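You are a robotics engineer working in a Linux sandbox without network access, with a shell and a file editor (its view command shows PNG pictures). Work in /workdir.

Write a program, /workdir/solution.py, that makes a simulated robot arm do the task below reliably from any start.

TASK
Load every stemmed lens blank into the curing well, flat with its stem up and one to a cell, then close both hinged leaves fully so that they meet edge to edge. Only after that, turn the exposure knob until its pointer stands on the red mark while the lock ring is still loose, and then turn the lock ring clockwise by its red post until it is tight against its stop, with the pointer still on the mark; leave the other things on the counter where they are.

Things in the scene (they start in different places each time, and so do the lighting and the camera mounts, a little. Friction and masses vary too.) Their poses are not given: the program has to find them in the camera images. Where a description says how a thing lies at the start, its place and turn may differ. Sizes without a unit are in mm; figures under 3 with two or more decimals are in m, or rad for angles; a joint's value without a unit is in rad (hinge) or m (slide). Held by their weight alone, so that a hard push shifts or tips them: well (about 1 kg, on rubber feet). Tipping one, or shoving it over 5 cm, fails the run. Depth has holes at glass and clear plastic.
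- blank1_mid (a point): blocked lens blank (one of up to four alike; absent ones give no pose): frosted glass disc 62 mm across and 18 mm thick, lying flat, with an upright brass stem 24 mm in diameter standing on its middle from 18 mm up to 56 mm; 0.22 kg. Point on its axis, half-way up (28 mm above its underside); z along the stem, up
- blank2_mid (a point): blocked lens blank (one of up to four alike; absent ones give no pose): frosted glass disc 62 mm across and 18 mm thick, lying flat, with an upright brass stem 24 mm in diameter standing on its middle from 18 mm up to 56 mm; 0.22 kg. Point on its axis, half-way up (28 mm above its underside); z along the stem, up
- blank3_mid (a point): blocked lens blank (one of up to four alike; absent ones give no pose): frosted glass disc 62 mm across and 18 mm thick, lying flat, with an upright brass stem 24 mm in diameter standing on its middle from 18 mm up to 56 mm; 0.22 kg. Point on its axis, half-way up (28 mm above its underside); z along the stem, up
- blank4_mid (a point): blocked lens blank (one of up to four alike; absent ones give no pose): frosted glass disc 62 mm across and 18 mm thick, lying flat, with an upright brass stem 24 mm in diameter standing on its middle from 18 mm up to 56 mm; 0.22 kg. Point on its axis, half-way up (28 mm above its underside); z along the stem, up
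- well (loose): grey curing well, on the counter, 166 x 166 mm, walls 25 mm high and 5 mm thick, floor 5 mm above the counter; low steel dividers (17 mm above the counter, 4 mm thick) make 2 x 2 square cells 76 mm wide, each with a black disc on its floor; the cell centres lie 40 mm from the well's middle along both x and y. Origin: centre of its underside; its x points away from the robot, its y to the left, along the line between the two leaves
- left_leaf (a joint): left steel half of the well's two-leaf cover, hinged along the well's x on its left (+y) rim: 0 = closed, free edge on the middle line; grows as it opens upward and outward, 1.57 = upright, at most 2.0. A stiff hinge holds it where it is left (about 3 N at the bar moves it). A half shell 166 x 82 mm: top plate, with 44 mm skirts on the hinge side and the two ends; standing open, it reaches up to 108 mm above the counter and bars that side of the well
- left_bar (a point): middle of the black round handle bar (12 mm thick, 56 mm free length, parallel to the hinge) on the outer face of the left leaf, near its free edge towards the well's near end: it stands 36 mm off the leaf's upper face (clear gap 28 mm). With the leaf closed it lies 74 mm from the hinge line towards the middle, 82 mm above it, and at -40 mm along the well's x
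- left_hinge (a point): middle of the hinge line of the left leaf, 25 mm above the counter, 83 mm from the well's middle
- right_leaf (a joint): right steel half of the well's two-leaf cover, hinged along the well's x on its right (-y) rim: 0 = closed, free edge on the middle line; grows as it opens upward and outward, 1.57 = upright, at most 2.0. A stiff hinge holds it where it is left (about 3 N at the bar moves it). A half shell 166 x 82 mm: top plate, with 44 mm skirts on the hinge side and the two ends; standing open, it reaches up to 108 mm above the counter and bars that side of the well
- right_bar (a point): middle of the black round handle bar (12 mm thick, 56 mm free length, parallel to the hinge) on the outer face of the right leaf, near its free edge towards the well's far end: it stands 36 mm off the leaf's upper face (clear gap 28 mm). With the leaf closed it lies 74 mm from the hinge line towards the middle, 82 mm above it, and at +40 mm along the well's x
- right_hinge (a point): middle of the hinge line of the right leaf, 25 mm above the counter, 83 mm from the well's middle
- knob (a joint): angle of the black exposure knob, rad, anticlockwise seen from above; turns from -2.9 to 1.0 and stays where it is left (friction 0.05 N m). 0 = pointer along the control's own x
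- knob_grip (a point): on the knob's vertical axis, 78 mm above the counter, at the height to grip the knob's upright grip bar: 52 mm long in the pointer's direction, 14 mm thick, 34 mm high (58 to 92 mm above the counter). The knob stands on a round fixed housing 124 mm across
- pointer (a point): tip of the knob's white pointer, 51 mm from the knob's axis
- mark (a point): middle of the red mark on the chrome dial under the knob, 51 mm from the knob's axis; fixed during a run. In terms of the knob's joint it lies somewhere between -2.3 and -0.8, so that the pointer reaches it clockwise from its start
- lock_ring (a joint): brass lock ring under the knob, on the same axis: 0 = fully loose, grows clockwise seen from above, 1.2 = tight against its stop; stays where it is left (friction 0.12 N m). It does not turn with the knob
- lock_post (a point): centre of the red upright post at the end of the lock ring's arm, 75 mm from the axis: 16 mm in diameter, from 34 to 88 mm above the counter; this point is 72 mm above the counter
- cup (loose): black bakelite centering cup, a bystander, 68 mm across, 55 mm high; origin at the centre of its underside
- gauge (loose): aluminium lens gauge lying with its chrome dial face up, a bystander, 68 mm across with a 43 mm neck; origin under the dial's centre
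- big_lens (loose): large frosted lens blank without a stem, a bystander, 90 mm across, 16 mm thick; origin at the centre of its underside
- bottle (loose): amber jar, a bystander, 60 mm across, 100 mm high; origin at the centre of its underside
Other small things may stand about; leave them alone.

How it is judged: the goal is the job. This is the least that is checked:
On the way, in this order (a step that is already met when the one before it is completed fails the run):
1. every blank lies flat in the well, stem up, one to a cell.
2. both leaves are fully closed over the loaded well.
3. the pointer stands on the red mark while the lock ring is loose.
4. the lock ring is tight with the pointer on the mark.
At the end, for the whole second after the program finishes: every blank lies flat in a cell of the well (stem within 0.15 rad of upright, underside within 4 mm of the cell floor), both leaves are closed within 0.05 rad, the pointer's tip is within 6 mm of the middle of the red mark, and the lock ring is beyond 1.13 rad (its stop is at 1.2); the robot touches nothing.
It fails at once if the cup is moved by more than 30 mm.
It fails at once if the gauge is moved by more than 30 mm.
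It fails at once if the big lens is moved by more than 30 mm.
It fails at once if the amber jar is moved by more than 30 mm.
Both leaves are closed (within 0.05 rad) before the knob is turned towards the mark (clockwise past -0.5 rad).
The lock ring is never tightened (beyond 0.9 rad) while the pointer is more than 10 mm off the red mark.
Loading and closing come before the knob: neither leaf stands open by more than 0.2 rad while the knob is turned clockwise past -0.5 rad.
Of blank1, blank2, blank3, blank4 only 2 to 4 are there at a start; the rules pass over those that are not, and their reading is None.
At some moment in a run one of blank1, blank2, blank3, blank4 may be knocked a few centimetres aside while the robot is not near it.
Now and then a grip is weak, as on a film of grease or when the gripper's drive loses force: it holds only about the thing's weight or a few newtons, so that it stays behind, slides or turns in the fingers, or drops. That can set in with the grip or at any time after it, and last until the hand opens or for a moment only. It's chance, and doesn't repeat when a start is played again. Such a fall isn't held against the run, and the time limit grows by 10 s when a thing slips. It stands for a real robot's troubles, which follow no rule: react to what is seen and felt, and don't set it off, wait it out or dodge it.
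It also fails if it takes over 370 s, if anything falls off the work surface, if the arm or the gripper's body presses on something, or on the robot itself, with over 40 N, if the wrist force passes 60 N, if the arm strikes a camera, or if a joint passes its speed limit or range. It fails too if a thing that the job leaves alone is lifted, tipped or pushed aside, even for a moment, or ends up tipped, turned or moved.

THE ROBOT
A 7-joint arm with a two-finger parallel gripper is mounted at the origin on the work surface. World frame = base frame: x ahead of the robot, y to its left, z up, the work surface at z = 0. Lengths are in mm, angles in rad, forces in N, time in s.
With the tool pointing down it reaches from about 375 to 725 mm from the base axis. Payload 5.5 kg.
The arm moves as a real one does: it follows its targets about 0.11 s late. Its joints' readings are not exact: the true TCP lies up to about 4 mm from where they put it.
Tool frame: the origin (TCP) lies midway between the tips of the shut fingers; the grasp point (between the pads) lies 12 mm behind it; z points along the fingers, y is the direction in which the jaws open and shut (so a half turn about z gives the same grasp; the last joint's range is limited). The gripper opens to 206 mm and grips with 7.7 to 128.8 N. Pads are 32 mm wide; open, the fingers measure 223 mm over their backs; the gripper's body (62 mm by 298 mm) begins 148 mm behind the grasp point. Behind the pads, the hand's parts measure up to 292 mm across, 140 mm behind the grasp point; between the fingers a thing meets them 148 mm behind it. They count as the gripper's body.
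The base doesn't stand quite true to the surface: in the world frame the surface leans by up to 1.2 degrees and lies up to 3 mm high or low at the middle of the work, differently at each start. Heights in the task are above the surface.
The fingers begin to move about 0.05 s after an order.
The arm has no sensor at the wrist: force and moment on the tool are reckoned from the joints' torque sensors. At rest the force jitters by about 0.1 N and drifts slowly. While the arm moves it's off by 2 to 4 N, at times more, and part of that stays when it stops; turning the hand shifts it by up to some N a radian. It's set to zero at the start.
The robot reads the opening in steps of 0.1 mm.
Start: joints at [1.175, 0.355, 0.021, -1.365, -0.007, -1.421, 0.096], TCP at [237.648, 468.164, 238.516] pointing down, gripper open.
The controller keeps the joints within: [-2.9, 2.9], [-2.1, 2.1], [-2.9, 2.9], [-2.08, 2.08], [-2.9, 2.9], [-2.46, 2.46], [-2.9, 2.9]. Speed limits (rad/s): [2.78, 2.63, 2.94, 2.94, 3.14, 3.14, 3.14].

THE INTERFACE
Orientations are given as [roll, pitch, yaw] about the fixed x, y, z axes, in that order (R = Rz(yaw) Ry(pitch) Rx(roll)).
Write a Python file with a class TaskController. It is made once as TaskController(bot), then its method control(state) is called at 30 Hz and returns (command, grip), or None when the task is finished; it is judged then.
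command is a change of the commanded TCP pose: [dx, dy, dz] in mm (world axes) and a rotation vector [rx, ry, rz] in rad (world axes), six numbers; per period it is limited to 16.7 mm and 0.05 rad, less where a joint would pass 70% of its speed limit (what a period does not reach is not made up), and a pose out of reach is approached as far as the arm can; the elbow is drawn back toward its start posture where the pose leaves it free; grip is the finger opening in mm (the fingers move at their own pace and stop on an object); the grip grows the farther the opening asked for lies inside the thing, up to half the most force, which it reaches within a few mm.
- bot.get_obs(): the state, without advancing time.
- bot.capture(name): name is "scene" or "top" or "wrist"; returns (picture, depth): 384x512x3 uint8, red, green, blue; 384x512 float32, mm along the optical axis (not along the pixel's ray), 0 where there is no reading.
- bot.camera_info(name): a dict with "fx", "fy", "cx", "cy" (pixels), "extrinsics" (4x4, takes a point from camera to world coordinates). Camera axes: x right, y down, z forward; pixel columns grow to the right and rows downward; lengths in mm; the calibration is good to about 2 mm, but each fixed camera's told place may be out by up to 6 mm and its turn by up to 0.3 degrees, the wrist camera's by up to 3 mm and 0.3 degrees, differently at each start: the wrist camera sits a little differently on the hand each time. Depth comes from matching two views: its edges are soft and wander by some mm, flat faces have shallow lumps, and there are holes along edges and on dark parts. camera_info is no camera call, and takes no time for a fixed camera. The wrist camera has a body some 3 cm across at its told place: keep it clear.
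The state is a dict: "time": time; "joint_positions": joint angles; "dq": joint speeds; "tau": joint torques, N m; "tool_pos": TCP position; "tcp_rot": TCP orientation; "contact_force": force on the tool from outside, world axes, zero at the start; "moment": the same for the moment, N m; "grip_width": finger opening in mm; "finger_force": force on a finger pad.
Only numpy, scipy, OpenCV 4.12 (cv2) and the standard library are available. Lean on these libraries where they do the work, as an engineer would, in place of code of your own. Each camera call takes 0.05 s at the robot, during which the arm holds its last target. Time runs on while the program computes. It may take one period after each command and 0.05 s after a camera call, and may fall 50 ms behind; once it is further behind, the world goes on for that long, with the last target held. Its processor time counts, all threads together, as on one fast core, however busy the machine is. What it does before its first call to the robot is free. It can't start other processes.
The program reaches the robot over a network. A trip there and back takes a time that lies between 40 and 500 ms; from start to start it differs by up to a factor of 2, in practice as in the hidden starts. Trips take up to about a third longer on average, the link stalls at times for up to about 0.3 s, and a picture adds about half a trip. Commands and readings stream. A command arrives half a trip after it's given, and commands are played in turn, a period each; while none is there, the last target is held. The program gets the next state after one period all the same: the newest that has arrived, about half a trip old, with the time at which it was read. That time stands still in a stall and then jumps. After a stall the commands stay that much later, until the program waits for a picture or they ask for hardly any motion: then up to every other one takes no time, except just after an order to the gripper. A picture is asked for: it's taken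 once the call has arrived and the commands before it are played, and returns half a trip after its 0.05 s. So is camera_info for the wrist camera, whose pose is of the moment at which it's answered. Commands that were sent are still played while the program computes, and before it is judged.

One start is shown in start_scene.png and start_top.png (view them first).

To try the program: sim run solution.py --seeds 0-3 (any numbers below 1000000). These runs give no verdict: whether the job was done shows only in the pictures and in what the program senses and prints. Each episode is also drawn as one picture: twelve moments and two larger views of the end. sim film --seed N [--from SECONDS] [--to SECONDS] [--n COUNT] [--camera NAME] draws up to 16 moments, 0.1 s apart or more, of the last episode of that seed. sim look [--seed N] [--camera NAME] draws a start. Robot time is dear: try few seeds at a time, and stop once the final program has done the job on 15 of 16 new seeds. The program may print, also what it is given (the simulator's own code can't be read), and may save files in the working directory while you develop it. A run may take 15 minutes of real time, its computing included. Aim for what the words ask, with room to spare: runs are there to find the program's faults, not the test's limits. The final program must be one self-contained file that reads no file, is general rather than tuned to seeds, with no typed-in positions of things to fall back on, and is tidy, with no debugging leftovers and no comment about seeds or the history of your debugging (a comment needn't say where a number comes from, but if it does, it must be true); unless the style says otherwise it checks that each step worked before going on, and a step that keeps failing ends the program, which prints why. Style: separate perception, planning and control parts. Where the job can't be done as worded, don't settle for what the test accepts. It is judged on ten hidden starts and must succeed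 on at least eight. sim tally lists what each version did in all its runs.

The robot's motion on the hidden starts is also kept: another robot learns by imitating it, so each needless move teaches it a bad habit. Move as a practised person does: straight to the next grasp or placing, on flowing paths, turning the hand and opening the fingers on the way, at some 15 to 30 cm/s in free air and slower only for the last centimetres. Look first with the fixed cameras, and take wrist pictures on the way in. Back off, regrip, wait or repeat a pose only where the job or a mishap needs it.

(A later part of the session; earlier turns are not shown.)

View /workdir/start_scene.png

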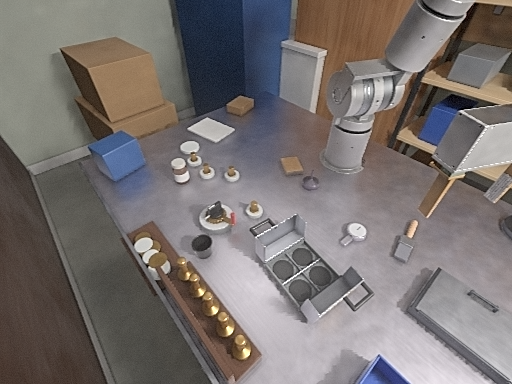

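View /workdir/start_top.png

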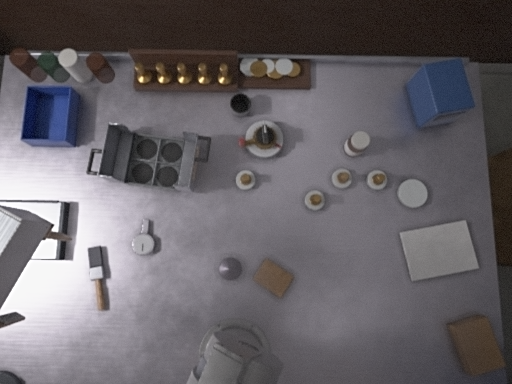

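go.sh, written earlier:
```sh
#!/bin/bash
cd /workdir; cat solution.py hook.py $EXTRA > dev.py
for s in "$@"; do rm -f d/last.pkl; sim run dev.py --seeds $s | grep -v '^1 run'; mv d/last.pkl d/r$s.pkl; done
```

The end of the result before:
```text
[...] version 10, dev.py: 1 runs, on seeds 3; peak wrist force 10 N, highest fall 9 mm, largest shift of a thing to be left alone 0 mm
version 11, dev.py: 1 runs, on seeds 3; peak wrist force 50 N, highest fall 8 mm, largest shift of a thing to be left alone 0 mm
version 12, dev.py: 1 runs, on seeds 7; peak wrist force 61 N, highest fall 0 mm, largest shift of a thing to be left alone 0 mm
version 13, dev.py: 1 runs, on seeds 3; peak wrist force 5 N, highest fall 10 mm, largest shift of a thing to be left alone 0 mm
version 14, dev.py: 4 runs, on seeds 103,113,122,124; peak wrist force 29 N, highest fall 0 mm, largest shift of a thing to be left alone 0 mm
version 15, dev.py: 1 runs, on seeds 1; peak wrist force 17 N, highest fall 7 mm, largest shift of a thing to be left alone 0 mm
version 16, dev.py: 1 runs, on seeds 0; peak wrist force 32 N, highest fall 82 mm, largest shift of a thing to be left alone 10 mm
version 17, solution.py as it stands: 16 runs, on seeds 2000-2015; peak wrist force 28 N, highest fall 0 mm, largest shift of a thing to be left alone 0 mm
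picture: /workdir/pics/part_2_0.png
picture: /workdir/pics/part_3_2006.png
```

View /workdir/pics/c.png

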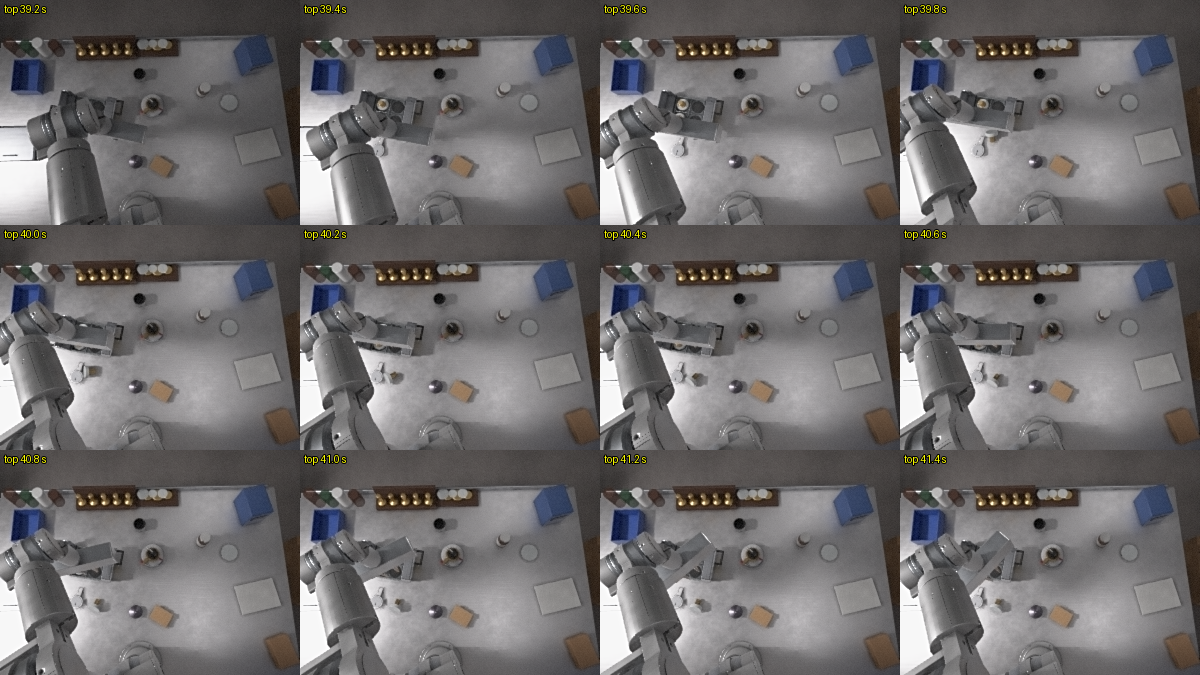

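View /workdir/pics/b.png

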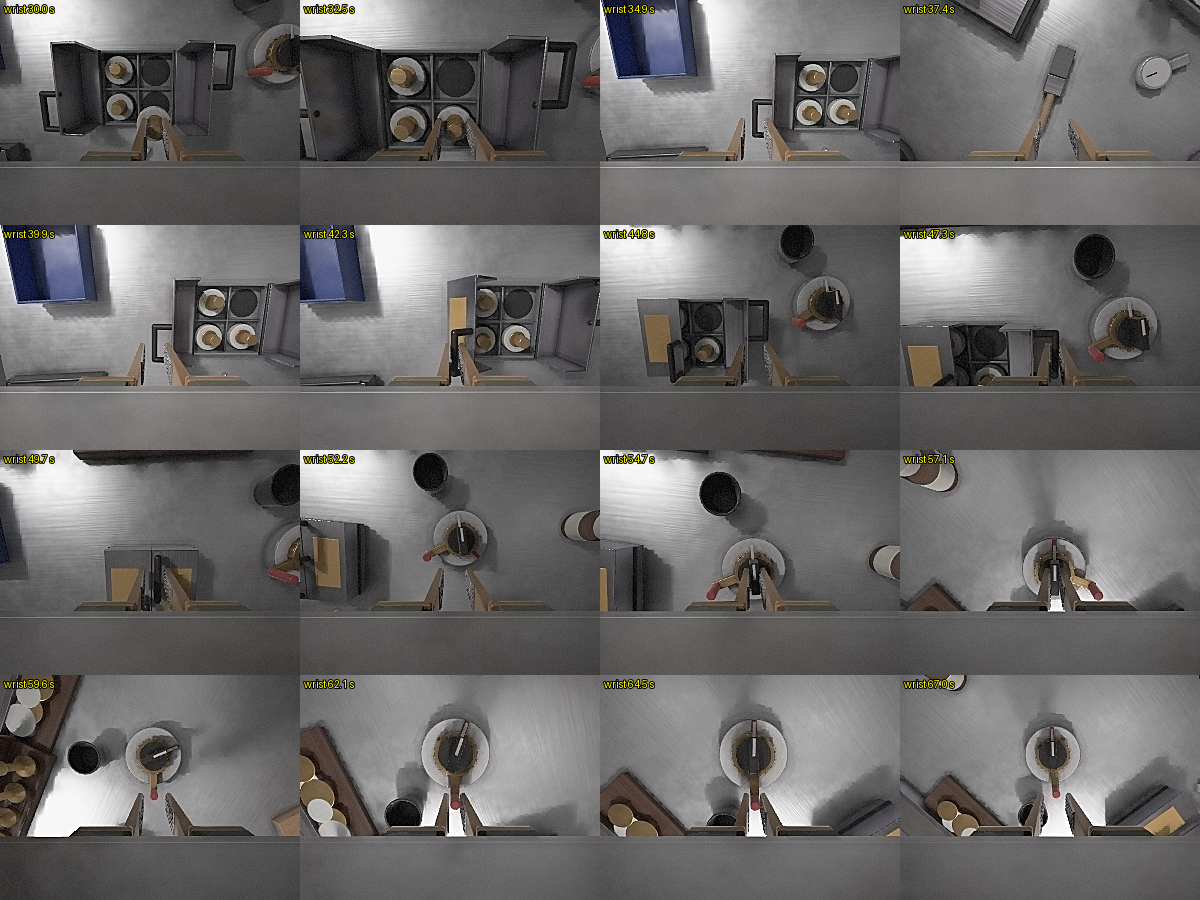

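```bash
cd /workdir && cat solution.py
```

```bash
cd /workdir && cat go.sh hook.py t7.py ed.py; ls d | head -100; sim tally | tail -30
```

```text
"""Load the lens blanks into the curing well, close it, set the exposure knob and lock it.

Three parts: perception (pictures to poses), planning (poses to hand paths) and control
(paths to commands, and the job's sequence with its checks).  Lengths are in mm, angles in
rad.  Poses are in the counter frame: the base frame levelled to the work surface.  A hand
pose is (x, y, z, yaw, lean) of the TCP; lean tips the downward fingers about the jaws' axis.
"""
from dataclasses import dataclass

import cv2
import numpy as np
from scipy import ndimage
from scipy.optimize import least_squares
from scipy.spatial import ConvexHull
from scipy.spatial.transform import Rotation

cv2.setNumThreads(1)

# ======================================================================================
# Shapes of the things and of the hand
# ======================================================================================

DISC_R, DISC_H, STEM_R, BLANK_H = 31.0, 18.0, 12.0, 56.0
WELL_HALF, WELL_FLOOR, HINGE_H, CELL_OFFSET = 83.0, 5.0, 25.0, 40.0
BAR_IN, BAR_UP, BAR_ALONG, BAR_D = 74.0, 82.0, 40.0, 12.0
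LEFT, RIGHT = 1, -1
CELLS = ((1, RIGHT), (1, LEFT), (-1, LEFT), (-1, RIGHT))   # signs of x and y, in loading order
HOUSING_R, DIAL_H, KNOB_H, KNOB_THICK, MARK_R = 62.0, 31.0, 92.0, 14.0, 51.0
POST_ORBIT, POST_D, POST_H, RING_TRAVEL = 75.0, 16.0, 88.0, 1.2
RING_START = 0.33      # a loose ring may already be turned up to about this far
FINGER_HALF_WIDTH, FINGER_THICK = 16.0, 10.0
WORK_CENTRE = np.array([520.0, 0.0, 0.0])


class Failure(Exception):
    """A step could not be done; the message says why."""


def wrap(angle):
    return (angle + np.pi) % (2 * np.pi) - np.pi


def unit(angle):
    return np.array([np.cos(angle), np.sin(angle)])


def bearing(xy):
    return np.arctan2(xy[..., 1], xy[..., 0])


def turned(xy, angle):
    c, s = np.cos(angle), np.sin(angle)
    return np.asarray(xy) @ np.array([[c, s], [-s, c]])


def norm(v):
    return np.linalg.norm(v, axis=-1)


@dataclass
class Blank:
    base: np.ndarray   # centre of the underside
    axis: np.ndarray   # unit vector along the stem

    @property
    def tilt(self):
        return np.arccos(np.clip(self.axis[2], -1, 1))

    def along(self, distance):
        return self.base + distance * self.axis


@dataclass
class Well:
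    xy: np.ndarray
    yaw: float
    leaf: dict         # opening angle by side

    def local(self, xy):
        return turned(xy - self.xy, -self.yaw)

    def cell_centre(self, cell):
        return self.xy + turned(CELL_OFFSET * np.array(cell), self.yaw)

    def on_leaf(self, side, angle, along, inward, up):
        """A point of a leaf, given as it lies from the hinge when shut, at an opening angle."""
        inward, up = turned([inward, up], angle)
        return np.r_[self.xy + turned([along, side * (WELL_HALF - inward)], self.yaw), HINGE_H + up]

    def bar(self, side, angle):
        return self.on_leaf(side, angle, -side * BAR_ALONG, BAR_IN, BAR_UP)

    def crest(self):
        """Points along the upper edges of the open leaves and of their bars."""
        points = []
        for side, angle in self.leaf.items():
            corners = [(-WELL_HALF, 83, 0), (-WELL_HALF, 83, 48), (WELL_HALF, 83, 48), (WELL_HALF, 83, 0)]
            edges = [*zip(corners, corners[1:]), ((0, 80, BAR_UP), (-2 * side * BAR_ALONG, 80, BAR_UP))]
            points += [np.linspace(self.on_leaf(side, angle, *a), self.on_leaf(side, angle, *b), 35) for a, b in edges]
        return np.vstack(points)

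    def seat_of(self, blank):
        """The cell in which a blank lies flat, or None."""
        if blank.tilt < 0.1 and abs(blank.base[2] - WELL_FLOOR) < 3.5:
            for cell in CELLS:
                if norm(blank.base[:2] - self.cell_centre(cell)) < 15:
                    return cell
        return None


@dataclass
class Dial:
    xy: np.ndarray
    pointer: float     # bearings from the axis
    post: float

    def post_at(self, angle):
        return self.xy + POST_ORBIT * unit(angle)


# ======================================================================================
# Perception
# ======================================================================================

def transform(rotation, translation):
    matrix = np.eye(4)
    matrix[:3, :3], matrix[:3, 3] = rotation, translation
    return matrix


def tool_transform(state):
    return transform(Rotation.from_euler("xyz", state["tcp_rot"]).as_matrix(), state["tool_pos"])


def pixel_rays(info, pose, shape):
    """Each pixel's ray, scaled to unit depth, in the frame in which the camera has this pose."""
    row, col = np.indices(shape, dtype=np.float32)
    rays = np.dstack([(col - info["cx"]) / info["fx"], (row - info["cy"]) / info["fy"], np.ones(shape)])
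    return (rays @ pose[:3, :3].T).astype(np.float32)


def thinned(index, count):
    return index[np.linspace(0, len(index) - 1, min(count, len(index))).astype(int)]


class View:
    """One picture as flat per-pixel arrays; `points` holds x, y and height above the counter."""

    def __init__(self, shot, info, pose):
        image, depth = shot
        self.shape = depth.shape
        self.eye = pose[:3, 3]
        self.rays = pixel_rays(info, pose, self.shape).reshape(-1, 3)
        self.valid = depth.ravel() > 0
        self.points = self.rays * depth.reshape(-1, 1) + self.eye.astype(np.float32)
        self.plane, counter = self._fit_counter()
        self.points[:, 2] -= self.floor(self.points[:, :2])

        box = np.ones((3, 3), np.uint8)
        step = cv2.dilate(depth, box) - cv2.erode(np.where(depth > 0, depth, np.float32(1e4)), box)
        self.solid = self.valid & (step.ravel() < 0.035 * depth.ravel())   # not smeared across an edge

        colour = cv2.GaussianBlur(image.astype(np.float32), (0, 0), 0.7).reshape(-1, 3) + 1
        grey = np.median(colour[counter] / colour[counter].mean(axis=1, keepdims=True), axis=0)
        r, g, b = (colour / grey.astype(np.float32)).T
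        self.red = (r - g > 0.14 * (r + g)) & (r - b > 0.12 * (r + b)) & (g - b < 0.3 * (r - g)) & (r > 25)
        self.brass = (r - b > 0.13 * (r + b)) & (g - b > 0.4 * (r - b)) & (r > g) & (r > 25)

    def _fit_counter(self):
        x, y, z = self.points.T
        index = thinned(np.flatnonzero(self.valid & (abs(z) < 30) & (x > 100) & (x < 760) & (abs(y) < 600)), 4000)
        if len(index) < 300:
            raise Failure("the counter is not in view")
        design, z = np.c_[self.points[index, :2], np.ones(len(index))], z[index]
        keep = abs(z - np.median(z)) < 10
        for _ in range(6):
            plane = np.linalg.lstsq(design[keep], z[keep], rcond=None)[0]
            error = abs(z - design @ plane)
            keep = error < 3.5 * np.median(error[keep])
        return plane, index[keep]

    def floor(self, xy):
        """Where this picture puts the counter's surface, as z of the counter frame."""
        return xy @ self.plane[:2] + self.plane[2]

    def at_height(self, index, height):
        """Where the rays of these pixels cross a level; more exact than depth for known heights."""
        rays = self.rays[index]
        rise = rays[:, 2] - rays[:, :2] @ self.plane[:2]
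        return self.eye[:2] + rays[:, :2] * ((height + self.floor(self.eye[:2]) - self.eye[2]) / rise)[:, None]

    def near(self, xy, radius):
        return self.valid & ((self.points[:, 0] - xy[0]) ** 2 + (self.points[:, 1] - xy[1]) ** 2 < radius ** 2)

    def blobs(self, mask, least):
        """Pixel indices of each connected part of the mask, largest first."""
        _, labels, stats, _ = cv2.connectedComponentsWithStats(mask.reshape(self.shape).astype(np.uint8))
        area = stats[1:, cv2.CC_STAT_AREA]
        return [np.flatnonzero(labels == k + 1) for k in np.argsort(-area) if area[k] >= least]


def level_frame(view):
    """World pose of the counter frame, from a view made in world coordinates."""
    normal = np.r_[-view.plane[:2], 1.0]
    rotation = Rotation.align_vectors([normal / norm(normal)], [[0, 0, 1]])[0].as_matrix()
    return transform(rotation, WORK_CENTRE - rotation @ WORK_CENTRE)


def mount_error(depth, info, mount, opening):
    """Sideways error of the wrist camera's told place, from where it sees the open fingers."""
    points = (pixel_rays(info, mount, depth.shape) * depth[..., None] + mount[:3, 3])[depth > 0]
    x, y, _ = points[(points[:, 2] > -80) & (points[:, 2] < -30)].T
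    behind_pad = abs(y) - opening / 2
    pads = [(abs(behind_pad) < 6) & (abs(x) < 9) & (side * y > 0) for side in (LEFT, RIGHT)]
    if min(pad.sum() for pad in pads) < 15:
        return np.zeros(3)
    dy = np.mean([np.median(y[pad]) for pad in pads])
    behind_pad = abs(y - dy) - opening / 2
    edges = (behind_pad > 2) & (behind_pad < 8) & (abs(x - FINGER_HALF_WIDTH) < 7)
    edge_blur = 0.6    # in depth pictures the fingers' front edges read about this much short
    dx = np.median(x[edges]) + edge_blur - FINGER_HALF_WIDTH if edges.sum() >= 15 else 0.0
    return np.array([dx, dy, 0.0])


def hand_pixels(depth, info, mount, opening):
    """The pixels of a wrist picture that show the hand itself, or are smeared by its edges."""
    x, y, z = (pixel_rays(info, mount, depth.shape) * depth[..., None] + mount[:3, 3]).transpose(2, 0, 1)
    behind_pad = abs(y) - opening / 2
    fingers = (z < 3) & (abs(x) < FINGER_HALF_WIDTH + 3) & (behind_pad > 0) & (behind_pad < 20)
    hand = (depth > 0) & (fingers | (z < -45))
    return cv2.dilate(hand.astype(np.uint8), np.ones((5, 5), np.uint8)).ravel() > 0


class HeightMap:
    """Heights of what stands on the counter, on a grid."""
    STEP = 5.0
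    ORIGIN = np.array([100.0, -700.0])
    SHAPE = (170, 280)

    def __init__(self, view):
        self.grid = np.zeros(self.SHAPE, np.float32)
        height = view.points[:, 2]
        self.add_points(view.points[view.valid & (height < np.where(view.solid, 200, 60))])

    def add_points(self, points):
        cell = np.rint((points[:, :2] - self.ORIGIN) / self.STEP).astype(int)
        inside = ((cell >= 0) & (cell < self.SHAPE)).all(axis=1)
        np.maximum.at(self.grid, tuple(cell[inside].T), points[inside, 2])

    def cell_centres(self):
        return self.ORIGIN + self.STEP * np.moveaxis(np.indices(self.SHAPE), 0, -1)

    def clear(self, xy, radius, below):
        """Forget a low thing that is going to be taken away."""
        self.grid[(norm(self.cell_centres() - xy) < radius) & (self.grid < below)] = 0

    def add(self, xy, radius, height):
        """Note a thing that has come to stand there."""
        self.grid[(norm(self.cell_centres() - xy) < radius) & (self.grid < height)] = height

    def highest(self, xy, radius):
        """Greatest height within the radius of each place."""
        size = 2 * int(round(radius / self.STEP)) + 1
        grown = cv2.dilate(self.grid, cv2.getStructuringElement(cv2.MORPH_ELLIPSE, (size, size)))
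        return ndimage.map_coordinates(grown, np.moveaxis((xy - self.ORIGIN) / self.STEP, -1, 0),
                                       order=0, mode="nearest")

    def best_match(self, template, reach, turns):
        """Place and turn at which a height template, a function of local x and y, fits best."""
        half = int(reach / self.STEP)
        offsets = self.STEP * np.moveaxis(np.mgrid[-half:half + 1, -half:half + 1], 0, -1)
        grid = cv2.GaussianBlur(np.minimum(self.grid, 100), (0, 0), 1.0)
        distance = norm(self.cell_centres()[half:-half, half:-half])
        results = []
        for turn in turns:
            model = template(*turned(offsets, -turn).transpose(2, 0, 1))
            model = cv2.GaussianBlur(model.astype(np.float32), (0, 0), 1.0)
            score = cv2.matchTemplate(grid, model, cv2.TM_CCORR_NORMED) * ((distance > 330) & (distance < 760))
            cell = np.unravel_index(score.argmax(), score.shape)
            results.append((score[cell], self.ORIGIN + self.STEP * (np.array(cell) + half), turn))
        return max(results, key=lambda result: result[0])


def box_distance(*excess):
    """Signed distance to a box or cylinder, given by how far a point exceeds each of its extents."""
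    return np.sqrt(sum(np.maximum(e, 0) ** 2 for e in excess)) + np.minimum(np.maximum.reduce(excess), 0)


def robust_fit(residual, start, scales, units):
    for scale in scales:
        start = least_squares(residual, start, loss="cauchy", f_scale=scale, x_scale=units,
                              max_nfev=10, ftol=1e-3, xtol=1e-6).x
    return start


# ---- the well ----

def well_distance(well, points, eye):
    """Distance from each point to the well; of the leaves' thin sheets, to the face turned to the eye."""
    x, y = well.local(points[:, :2]).T
    z, ax, ay = points[:, 2], abs(x), abs(y)
    eye_x, eye_y = well.local(eye[:2])
    outer = np.maximum(ax, ay)
    parts = [box_distance(outer - WELL_HALF, z - WELL_FLOOR),
             box_distance(abs(outer - 80.5) - 2.5, z - HINGE_H),
             box_distance(np.minimum(ax, ay) - 2, outer - WELL_HALF, z - 17)]
    end_face = np.where(np.sign(x) * eye_x > WELL_HALF, 83, 79)
    for side, angle in well.leaf.items():
        inward, up = turned(np.c_[WELL_HALF - side * y, z - HINGE_H], -angle).T
        eye_inward, eye_up = turned([WELL_HALF - side * eye_y, eye[2] - HINGE_H], -angle)
        across, high, along_bar = abs(inward - 42) - 41, abs(up - 24) - 24, abs(x + side * BAR_ALONG)
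        parts += [box_distance(ax - WELL_HALF, across, abs(up - (48.5 if eye_up > 46 else 44))),
                  box_distance(ax - WELL_HALF, abs(inward - (5 if eye_inward > 3 else 1)), high),
                  box_distance(abs(ax - end_face), across, high),
                  box_distance(np.hypot(inward - BAR_IN, up - BAR_UP) - BAR_D / 2, along_bar - 39),
                  box_distance(np.hypot(inward - BAR_IN, along_bar - 34) - BAR_D / 2, abs(up - 65) - 19)]
    return np.minimum.reduce(parts)


def well_points(view, well, lowest, count):
    """Points in the space that the well's walls and swinging leaves can take up, without the load."""
    height = view.points[:, 2]
    index = np.flatnonzero(view.near(well.xy, 230) & view.solid & (height > lowest) & (height < 145))
    x, y = abs(well.local(view.points[index, :2])).T
    load = (np.maximum(x, y) < 73) & (height[index] < 66)
    return view.points[thinned(index[~load & (x < 100) & (y < np.where(height[index] > 45, 205, 150))], count)].astype(float)


def fit_well(view, guess, scales=(5.0, 1.2)):
    """Refine the well's pose and leaf angles on a view."""
    points = well_points(view, guess, 9, 1400)
    if len(points) < 200:
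        raise Failure("the well is not where it was expected")

    def build(p):
        return Well(p[:2], p[2], {LEFT: p[3], RIGHT: p[4]})

    start = np.r_[guess.xy, guess.yaw, guess.leaf[LEFT], guess.leaf[RIGHT]]
    return build(robust_fit(lambda p: well_distance(build(p), points, view.eye), start, scales, [1, 1, .01, .01, .01]))


def search_leaves(view, well):
    """The well with each leaf at the angle, over its whole range, that explains most points."""
< truncated lines 344-871 >
....heights.highest(goal[None, :2], 45)[0] + 22 - goal[2], 0))
        yield from self.arm.follow(route(self.heights, self.arm.pose, goal, carrying=False), opening, open_above=80)

    # ---- loading ----

    def load_all(self):
        """Load until the well is seen to hold every blank; returns the view from above the left bar."""
        for _ in range(self.TRIES):
            for _ in range(3 * self.TRIES):
                if self.waiting:
                    self.waiting.sort(key=lambda xy: norm(xy - self.arm.pose[:2]))
                    yield from self.load(self.waiting.pop(0))
            view = yield from self.look_at_leaf(LEFT)
            blanks = blanks_seen(view, self.well.xy, 170, self.well, self.dial)
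            self.filled = {self.well.seat_of(blank) for blank in blanks} - {None}
            self.waiting = [blank.base[:2] for blank in blanks if self.well.seat_of(blank) is None]
            if len(self.filled) < len(CELLS):
                known = [blank.along(37)[:2] for blank in blanks]
                known += self.bare if len(self.filled) >= self.count else []
                self.waiting += [xy for xy in find_blanks(self.arm.top_view(), self.dial)
                                 if all(norm(xy - other) > 30 for other in known)]
            if not self.waiting and len(self.filled) >= max(self.count, 1):
                return view
        raise Failure(f"only {len(self.filled)} of {self.count} blanks could be loaded")

    def load(self, xy):
        """Take the blank last seen at xy to a free cell; after a mishap it is waiting again."""
        arm = self.arm
        yaw = stem_grasp_yaw(self.standing, xy, STEM_GRASP_H, (bearing(xy) + self.well.yaw) / 2)
        short = np.clip(norm(xy) - 335, 0, 40)     # from here the fingers do not hide the blank
        height = max(95, self.heights.highest(xy[None], 45)[0] + 15)
        yield from self.travel(pose_at(xy - short * unit(yaw), height, yaw), STEM_OPEN)
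        view = yield from arm.wrist_view(settle=0.2)
        blanks = blanks_seen(view, xy, 130, self.well, self.dial)
        self.filled |= {self.well.seat_of(blank) for blank in blanks} - {None}
        blanks = [blank for blank in blanks if self.well.seat_of(blank) is None]
        if not blanks:
            self.bare.append(xy)
            return
        blank = min(blanks, key=lambda b: norm(b.base[:2] - xy))
        for k, other in enumerate(self.waiting):
            if norm(other - blank.base[:2]) < 25:
                self.waiting[k] = xy
        if blank.tilt > 0.7:
            yield from self.stand_up(blank, view)
        elif not (yield from self.pick(blank, view)):
            self.waiting.append(blank.base[:2])
        else:
            yield from self.deliver(way_out(view.points[view.valid & view.solid], arm.pose))

    def pick(self, blank, view):
        arm = self.arm
        tip = blank.along(STEM_GRASP_H + 12) - [0, 0, 12 - 10 * np.sin(blank.tilt)]
        if blank.tilt > 0.08:      # close across the tilt, so as not to lever the blank against its support
            yaw = reachable_yaw(bearing(blank.axis), tip, arm.pose[3])
        else:
            yaw = stem_grasp_yaw(view.points[view.valid & view.solid], tip[:2], tip[2], arm.pose[3])
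        grasp = pose_at(tip[:2], tip[2] + view.floor(tip[:2]) - 1, yaw)
        room = view.points[view.near(tip[:2], 55) & view.solid, 2].max(initial=0) + 14
        above = pose_at(tip[:2], min(max(room, tip[2] + 40), arm.pose[2]), yaw)
        if not (yield from arm.reach_in([(above, NEAR_SPEED), (raised(grasp, 10), NEAR_SPEED), (grasp, LAST_SPEED)])):
            return False
        if (yield from arm.grip(2 * STEM_R, squeeze=0.6, ease=2.5)):
            return True
        yield from arm.release(STEM_OPEN)
        return False

    def free_cell(self):
        """The next cell to fill: far ones first, but no more of them than the blanks need."""
        free = [cell for cell in CELLS if cell not in self.filled]
        if not free:
            raise Failure("no cell is free for the blank in the hand")
        return free[max(len(free) - len(self.waiting) - 1, 0)]

    def deliver(self, lift):
        """Carry the held blank to a cell and set it down."""
        arm = self.arm
        cell = self.free_cell()
        hover = pose_at(self.well.cell_centre(cell), CARRY_H, self.well.yaw)
        path = lift + route(self.heights, lift[-1][0] if lift else arm.pose, hover, carrying=True)
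        if not (yield from arm.follow(path, stop=self.load_lost)):
            return self.dropped()
        for _ in range(self.TRIES):
            view = yield from arm.wrist_view()
            hand = arm.measured_pose()
            if self.load_lost():
                return self.dropped()
            as_grasped = Blank(hand[:3] - [0, 0, STEM_GRASP_H + view.floor(hand[:2])], np.array([0.0, 0.0, 1.0]))
            blank = held_blank(view, hand, self.well) or as_grasped
            view.valid &= np.minimum(*blank_distances(blank, view.points)) > 6
            self.well = track_well(view, self.well)
            lowest = blank.base[2] - DISC_R * np.sin(blank.tilt)
            seat = pose_at(hand[:2] + self.well.cell_centre(cell) - blank.along(3)[:2],
                           hand[2] + WELL_FLOOR + 1.2 - lowest, arm.pose[3])
            above = raised(seat, min(40, arm.pose[2] - seat[2]))
            if (yield from arm.reach_in([(above, NEAR_SPEED), (raised(seat, 14), NEAR_SPEED), (seat, LAST_SPEED)])):
                yield from arm.hold(0.07)
                yield from arm.release(STEM_OPEN - 6)
                self.filled.add(cell)
                return
        raise Failure("a blank does not go into its cell")

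    def load_lost(self):
        state = self.arm.state
        return state["finger_force"] < 0.3 and state["grip_width"] < self.arm.opening + 0.3

    def dropped(self):
        """Note where the blank left the fingers, to look for it there."""
        print("a blank slipped out of the fingers")
        self.arm.opening = STEM_OPEN
        self.waiting.append(self.arm.measured_pose()[:2])

    def stand_up(self, blank, view):
        """Stand a blank that lies on its side on the counter, to be picked up from there."""
        arm = self.arm
        spot = free_spot(self.heights, blank.base[:2], self.waiting)
        grasp, put = righting_poses(blank, view.floor(blank.base[:2]), spot, arm.pose[3])
        clear = max(self.heights.highest(np.linspace(grasp[:2], put[:2], 20), 70).max(), BLANK_H) + 60
        yield from arm.follow([(withdrawn(grasp, max(arm.pose[2] - grasp[2], 80)), NEAR_SPEED)])
        yield from arm.hold(arm.trip + 0.2)
        if norm(arm.measured_pose()[:3] - arm.pose[:3]) > 7:
            raise Failure("a fallen blank lies where the hand cannot reach its stem")
        held = yield from arm.reach_in([(withdrawn(grasp, 50), 2 * LAST_SPEED), (withdrawn(grasp, 8), LAST_SPEED),
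                                        (grasp, LAST_SPEED / 2)])
        held = held and (yield from arm.grip(2 * STEM_R, squeeze=0.7, ease=1.0))
        if held:
            yield from arm.follow([(raised(grasp, clear - grasp[2]), NEAR_SPEED), (raised(put, clear - put[2]), FREE_SPEED),
                                   (raised(put, 20), NEAR_SPEED)])
            yield from arm.follow([(put, LAST_SPEED / 2)], stop=arm.pushed(8))
        yield from arm.release(STEM_OPEN)
        self.waiting.append(spot if held else blank.base[:2])
        away = raised(withdrawn(arm.pose, 25), 35)
        yield from arm.follow([(away, NEAR_SPEED), (pose_at(away[:2], max(clear, away[2]), away[3]), NEAR_SPEED)])

    # ---- the leaves ----

    def look_at_leaf(self, side):
        """Look from above a leaf's bar; from the far bar, a little short of it, to see the whole well."""
        bar = self.well.bar(side, self.well.leaf[side])
        short = BAR_ALONG * unit(self.well.yaw) if side == RIGHT else 0
        yield from self.travel(pose_at(bar[:2] - short, 135, self.well.yaw), BAR_OPEN)
        return (yield from self.look_at_well())

    def look_at_well(self):
        view = yield from self.arm.wrist_view()
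        self.well = track_well(view, self.well)
        return view

    def close_leaves(self, view):
        """Shut both leaves, starting from a view taken above the left bar."""
        side = LEFT
        for _ in range(2 * self.TRIES):
            yield from self.swing_leaf(side, view)
            self.heights.add(self.well.xy, WELL_HALF, HINGE_H + BAR_UP + BAR_D / 2)
            if self.well.leaf[-side] > 0.1:
                view = yield from self.look_at_leaf(-side)
            else:
                yield from self.arm.follow([(pose_at(self.arm.pose[:2], 135, self.arm.pose[3]), NEAR_SPEED)])
                view = yield from self.look_at_well()
            ajar = [s for s in (-side, side) if self.well.leaf[s] > 0.028]
            if not ajar:
                return
            side = ajar[0]
        raise Failure("the leaves do not close")

    def swing_leaf(self, side, view):
        arm = self.arm
        (grasp, _), *swing = leaf_swing(self.well, side, view.floor(self.well.xy))
        above = pose_at(grasp[:2], min(max(grasp[2] + 45, 122), arm.pose[2]), grasp[3])
        if not (yield from arm.reach_in([(above, NEAR_SPEED), (grasp, 2 * LAST_SPEED)])):
            return
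        arm.opening = BAR_D + 0.5     # a loose hold lets the bar turn, so that the light well stays put
        yield from arm.hold(0.1)
        yield from arm.follow(swing, blend=0.2, stop=arm.pushed(30))
        yield from arm.hold(0.15)
        yield from arm.release(BAR_OPEN)

    # ---- the knob and the lock ring ----

    def look_at_dial(self):
        view = yield from self.arm.wrist_view()
        self.dial = fit_dial(view, self.dial, blur=2.0)
        return view

    def set_knob(self):
        """Turn the pointer onto the mark; returns the view from above the post that confirms it."""
        arm = self.arm
        for attempt in range(self.TRIES):
            yaw = reachable_yaw(self.dial.pointer, self.dial.xy, arm.pose[3], turn=-1.5) + attempt * 0.6
            yield from self.travel(pose_at(self.dial.xy - 62 * unit(yaw), 125, yaw), KNOB_OPEN)
            view = yield from self.look_at_dial()
            self.mark = find_mark(view, self.dial)
            if self.mark is not None:
                break
        else:
            raise Failure("the red mark was not found")

        for _ in range(self.TRIES):
            yield from self.turn_knob(self.pointer_error(), view)
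            facing_knob = wrap(self.dial.post + np.pi)
            yaw = reachable_yaw(facing_knob, self.dial.xy, facing_knob, turn=-RING_TRAVEL / 3)
            hover = pose_at(self.dial.post_at(self.dial.post), 118, yaw)
            yield from arm.follow([(pose_at(arm.pose[:2], 108, arm.pose[3]), NEAR_SPEED), (hover, FREE_SPEED)], POST_OPEN)
            view = yield from self.look_at_dial()
            if abs(self.pointer_error()) < 0.055:
                return view
        raise Failure("the pointer does not stay on the mark")

    def pointer_error(self):
        """The turn that brings the pointer to the mark, the way round that the knob can go."""
        return -((self.dial.pointer - self.mark + 1.0) % (2 * np.pi) - 1.0)

    def turn_knob(self, turn, view):
        """The arm is stiff and the knob is fixed, so the jaws keep some play until the turn is made."""
        arm = self.arm
        yaw = reachable_yaw(self.dial.pointer, self.dial.xy, arm.pose[3], turn)
        grasp = pose_at(self.dial.xy, KNOB_GRASP_H + view.floor(self.dial.xy), yaw)
        if not (yield from arm.reach_in(from_above(grasp))):
            return
        arm.opening = KNOB_THICK + 2.5
        if (yield from arm.follow([(grasp + [0, 0, 0, turn, 0], NEAR_SPEED)], stop=arm.pushed(35))):
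            # Give way to where the knob has drawn the hand; the flat pads then square its grip bar.
            centred = pose_at(arm.measured_pose()[:2], grasp[2] + 1, arm.pose[3])
            yield from arm.follow([(centred, LAST_SPEED)], KNOB_THICK - 0.15, blend=0.15)
            yield from arm.hold(0.15)
        yield from arm.release(KNOB_OPEN)

    def tighten_ring(self, view):
        """Turn the ring against its stop; returns how far it went."""
        arm = self.arm
        loose = self.dial.post
        for _ in range(self.TRIES):
            felt_stop = yield from self.push_post(loose, view)
            yield from arm.follow([(pose_at(arm.pose[:2], 125, arm.pose[3]), NEAR_SPEED)])
            view = yield from self.look_at_dial()
            if abs(self.pointer_error()) > 0.1:
                raise Failure("the pointer left the mark while the ring was tightened")
            swung = wrap(loose - self.dial.post)
            if felt_stop and swung > RING_TRAVEL - RING_START - 0.1:
                return swung
        raise Failure("the lock ring does not reach its stop")

    def push_post(self, loose, view):
        """Swing the post to just short of the stop, then creep on; returns whether the stop was felt."""
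        arm, dial = self.arm, self.dial
        z = POST_GRASP_H + view.floor(dial.xy)
        yaw = dial.post + np.pi * np.round((arm.pose[3] - dial.post) / np.pi)
        angle = dial.post - max(RING_TRAVEL - RING_START - wrap(loose - dial.post), 0)
        swing = ring_swing(dial, dial.post, angle, z, yaw)
        if not (yield from arm.reach_in(from_above(swing[0]))):
            return False
        arm.opening = POST_D + 1.5
        yield from arm.follow([(pose, 80.0) for pose in swing], blend=0.25)
        listen_from = arm.state["time"] + arm.trip + 0.3    # until then the pads feel the drag of the swing
        felt_stop, blocked = False, arm.pushed(25)
        for _ in range(int(12 / PERIOD)):
            lead = (arm.pose[:2] - arm.measured_pose()[:2]) @ unit(angle - np.pi / 2)
            if lead < 4.0:     # however late the link is, this bounds the push on the stop
                angle -= CREEP_SPEED * PERIOD / POST_ORBIT
            yield arm.command(ring_swing(dial, angle, angle, z, yaw)[0])
            listening = arm.state["time"] > listen_from
            felt_stop = arm.state["finger_force"] > (3.0 if listening else 8.0)
            giving_way = listening and arm.state["grip_width"] > arm.opening + 2
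            if felt_stop or giving_way or blocked() or wrap(loose - angle) > RING_TRAVEL + 0.12:
                break
        yield from arm.release(POST_OPEN)
        return felt_stop


class TaskController:
    def __init__(self, bot):
        self.arm = None
        self.steps = self.work(bot)

    def work(self, bot):
        try:
            self.arm = Arm(bot)
            yield from Job(self.arm).run()
        except Failure as reason:
            print(f"stopped: {reason}")

    def control(self, state):
        if self.arm is not None:
            self.arm.state = state
        return next(self.steps, None)
```

```text
#!/bin/bash
cd /workdir; cat solution.py hook.py $EXTRA > dev.py
for s in "$@"; do rm -f d/last.pkl; sim run dev.py --seeds $s | grep -v '^1 run'; mv d/last.pkl d/r$s.pkl; done

# ---------- dev logging ----------
import pickle as _pk, time as _tm
np.set_printoptions(suppress=True,linewidth=200,precision=2)
LOG=dict(st=[],views=[],ev=[]); _A=[None]
def _ev(s):
    t=_A[0].state['time'] if _A[0] else 0; LOG['ev'].append((t,s))
def _wrapf(n):
    f=globals()[n]
    def g(*a,**k):
        r=f(*a,**k); _ev(f"{n} -> {r}".replace('np.float64','').replace('array','')); return r
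    globals()[n]=g
for _n in ['track_well','well_support','fit_dial','find_mark','blanks_seen','held_blank','find_blanks','mount_error']: _wrapf(_n)
def _wrapm(c,n):
    f=getattr(c,n)
    def g(s,*a,**k):
        _ev('> '+n); r=yield from f(s,*a,**k)
        if isinstance(r,bool): _ev(f'< {n} {r}')
        return r
    setattr(c,n,g)
for _n in ['load','pick','deliver','swing_leaf','turn_knob','push_post','stand_up']: _wrapm(Job,_n)
for _n in ['grip','reach_in','release']: _wrapm(Arm,_n)
_vi=View.__init__
def _v(s,shot,info,pose):
    _vi(s,shot,info,pose); LOG['views'].append((_A[0].state['time'] if _A[0] else 0,shot,info,pose,_A[0].state if _A[0] else None,_A[0].mount.copy() if _A[0] else None,_A[0].frame if _A[0] else None)); _ev('view')
View.__init__=_v
_c=TaskController.control
def _ctl(s,st):
    _A[0]=s.arm
    try: r=_c(s,st)
    except Exception:
        import traceback; print(traceback.format_exc()); r=None
    a=s.arm
    LOG['st'].append(np.r_[st["time"],a.pose[:4],a.opening,a.measured_pose()[:4],st['grip_width'],st['finger_force'],a.force(),st['joint_positions']])
    if r is None:
        LOG['st']=np.array(LOG['st']); LOG['trip']=a.trip; _pk.dump(LOG,open('/workdir/d/last.pkl','wb'))
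        print('trip',round(a.trip,2),'loads',sum(e=='> load' for t,e in LOG['ev']),'swings',sum(e=='> swing_leaf' for t,e in LOG['ev']),'turns',sum(e=='> turn_knob' for t,e in LOG['ev']),'pushes',sum(e=='> push_post' for t,e in LOG['ev']),'false',[e for t,e in LOG['ev'] if e.endswith('False')])
    return r
TaskController.control=_ctl
exec(open('solution.py').read())
import pickle,glob
np.set_printoptions(suppress=True,linewidth=200,precision=2)
bm=HeightMap.best_match; SC=[]
def f(s,*a):
    r=bm(s,*a); SC.append(round(float(r[0]),2)); return r
HeightMap.best_match=f
ims=[]
def proj(view,i,pose,p):
    p=np.array(p,float).reshape(-1,3).copy(); p[:,2]+=view.floor(p[:,:2]); q=(p-pose[:3,3])@pose[:3,:3]
    return np.c_[q[:,0]/q[:,2]*i['fx']+i['cx'],q[:,1]/q[:,2]*i['fy']+i['cy']]
for k in range(100,130):
    d=pickle.load(open(f'd/s{k}.pkl','rb')); i=d['top_i']; SC.clear()
    F=level_frame(View(d['top'],i,i['extrinsics'])); pose=np.linalg.inv(F)@i['extrinsics']
    v=View(d['top'],i,pose); H=HeightMap(v); w=find_well(v,H); dl=find_dial(v,H); bs=find_blanks(v,dl)
    print(k,SC,w.xy.round(),round(w.yaw,2),np.array(list(w.leaf.values())),dl.xy.round(),round(dl.pointer,2),round(dl.post,2),len(bs),[int((v.brass&v.near(b,25)).sum()) for b in bs], 'reach',norm(w.bar(1,w.leaf[1])[:2]).round(),norm(w.bar(-1,0)[:2]).round(),norm(w.cell_centre((1,1))).round(),'post-bar',norm(dl.post_at(dl.post)-w.bar(-1,w.leaf[-1])[:2]).round())
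    im=d['top'][0][:,:,::-1].copy()
    pts=[np.r_[w.cell_centre(c),5] for c in CELLS]+[w.bar(s,w.leaf[s]) for s in (1,-1)]+[np.r_[b,40] for b in bs]+[np.r_[dl.post_at(dl.post),88],np.r_[dl.xy+51*unit(dl.pointer),58]]
    for u in proj(v,i,pose,pts): cv2.circle(im,tuple((u).round().astype(int).tolist()),2,(0,255,0),-1)
    ims.append(im[70:300,50:450])
cv2.imwrite('pics/b.png',np.vstack([np.hstack(ims[i:i+5]) for i in range(0,30,5)]))
def sub(a,b,cnt=1):
    s=open('/workdir/solution.py').read(); assert s.count(a)>=1,a; open('/workdir/solution.py','w').write(s.replace(a,b))
def between(a,b,new):
    s=open('/workdir/solution.py').read(); i=s.index(a); j=s.index(b,i); open('/workdir/solution.py','w').write(s[:i]+new+s[j:])
p2.pkl
r0.pkl
r1.pkl
r103.pkl
r113.pkl
r122.pkl
r124.pkl
r2.pkl
r3.pkl
r4.pkl
r5.pkl
r6.pkl
r7.pkl
r8.pkl
r9.pkl
s0.pkl
s1.pkl
s100.pkl
s101.pkl
s102.pkl
s103.pkl
s104.pkl
s105.pkl
s106.pkl
s107.pkl
s108.pkl
s109.pkl
s110.pkl
s111.pkl
s112.pkl
s113.pkl
s114.pkl
s115.pkl
s116.pkl
s117.pkl
s118.pkl
s119.pkl
s120.pkl
s121.pkl
s122.pkl
s123.pkl
s124.pkl
s125.pkl
s126.pkl
s127.pkl
s128.pkl
s129.pkl
s2.pkl
s3.pkl
s4.pkl
s5.pkl
s6.pkl
s7.pkl
versions 1-5: 44 runs
version 6, dev.py: 1 runs, on seeds 1; peak wrist force 13 N, highest fall 0 mm, largest shift of a thing to be left alone 0 mm
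version 7, dev.py: 6 runs, on seeds 2-4,7-9; peak wrist force 24 N, highest fall 0 mm, largest shift of a thing to be left alone 0 mm
version 8, dev.py: 1 runs, on seeds 8; peak wrist force 18 N, highest fall 0 mm, largest shift of a thing to be left alone 0 mm
version 9, dev.py: 1 runs, on seeds 4; peak wrist force 23 N, highest fall 64 mm, largest shift of a thing to be left alone 0 mm
version 10, dev.py: 1 runs, on seeds 3; peak wrist force 10 N, highest fall 9 mm, largest shift of a thing to be left alone 0 mm
version 11, dev.py: 1 runs, on seeds 3; peak wrist force 50 N, highest fall 8 mm, largest shift of a thing to be left alone 0 mm
version 12, dev.py: 1 runs, on seeds 7; peak wrist force 61 N, highest fall 0 mm, largest shift of a thing to be left alone 0 mm
version 13, dev.py: 1 runs, on seeds 3; peak wrist force 5 N, highest fall 10 mm, largest shift of a thing to be left alone 0 mm
version 14, dev.py: 4 runs, on seeds 103,113,122,124; peak wrist force 29 N, highest fall 0 mm, largest shift of a thing to be left alone 0 mm
version 15, dev.py: 1 runs, on seeds 1; peak wrist force 17 N, highest fall 7 mm, largest shift of a thing to be left alone 0 mm
version 16, dev.py: 1 runs, on seeds 0; peak wrist force 32 N, highest fall 82 mm, largest shift of a thing to be left alone 10 mm
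version 17, solution.py as it stands: 16 runs, on seeds 2000-2015; peak wrist force 28 N, highest fall 0 mm, largest shift of a thing to be left alone 0 mm
```

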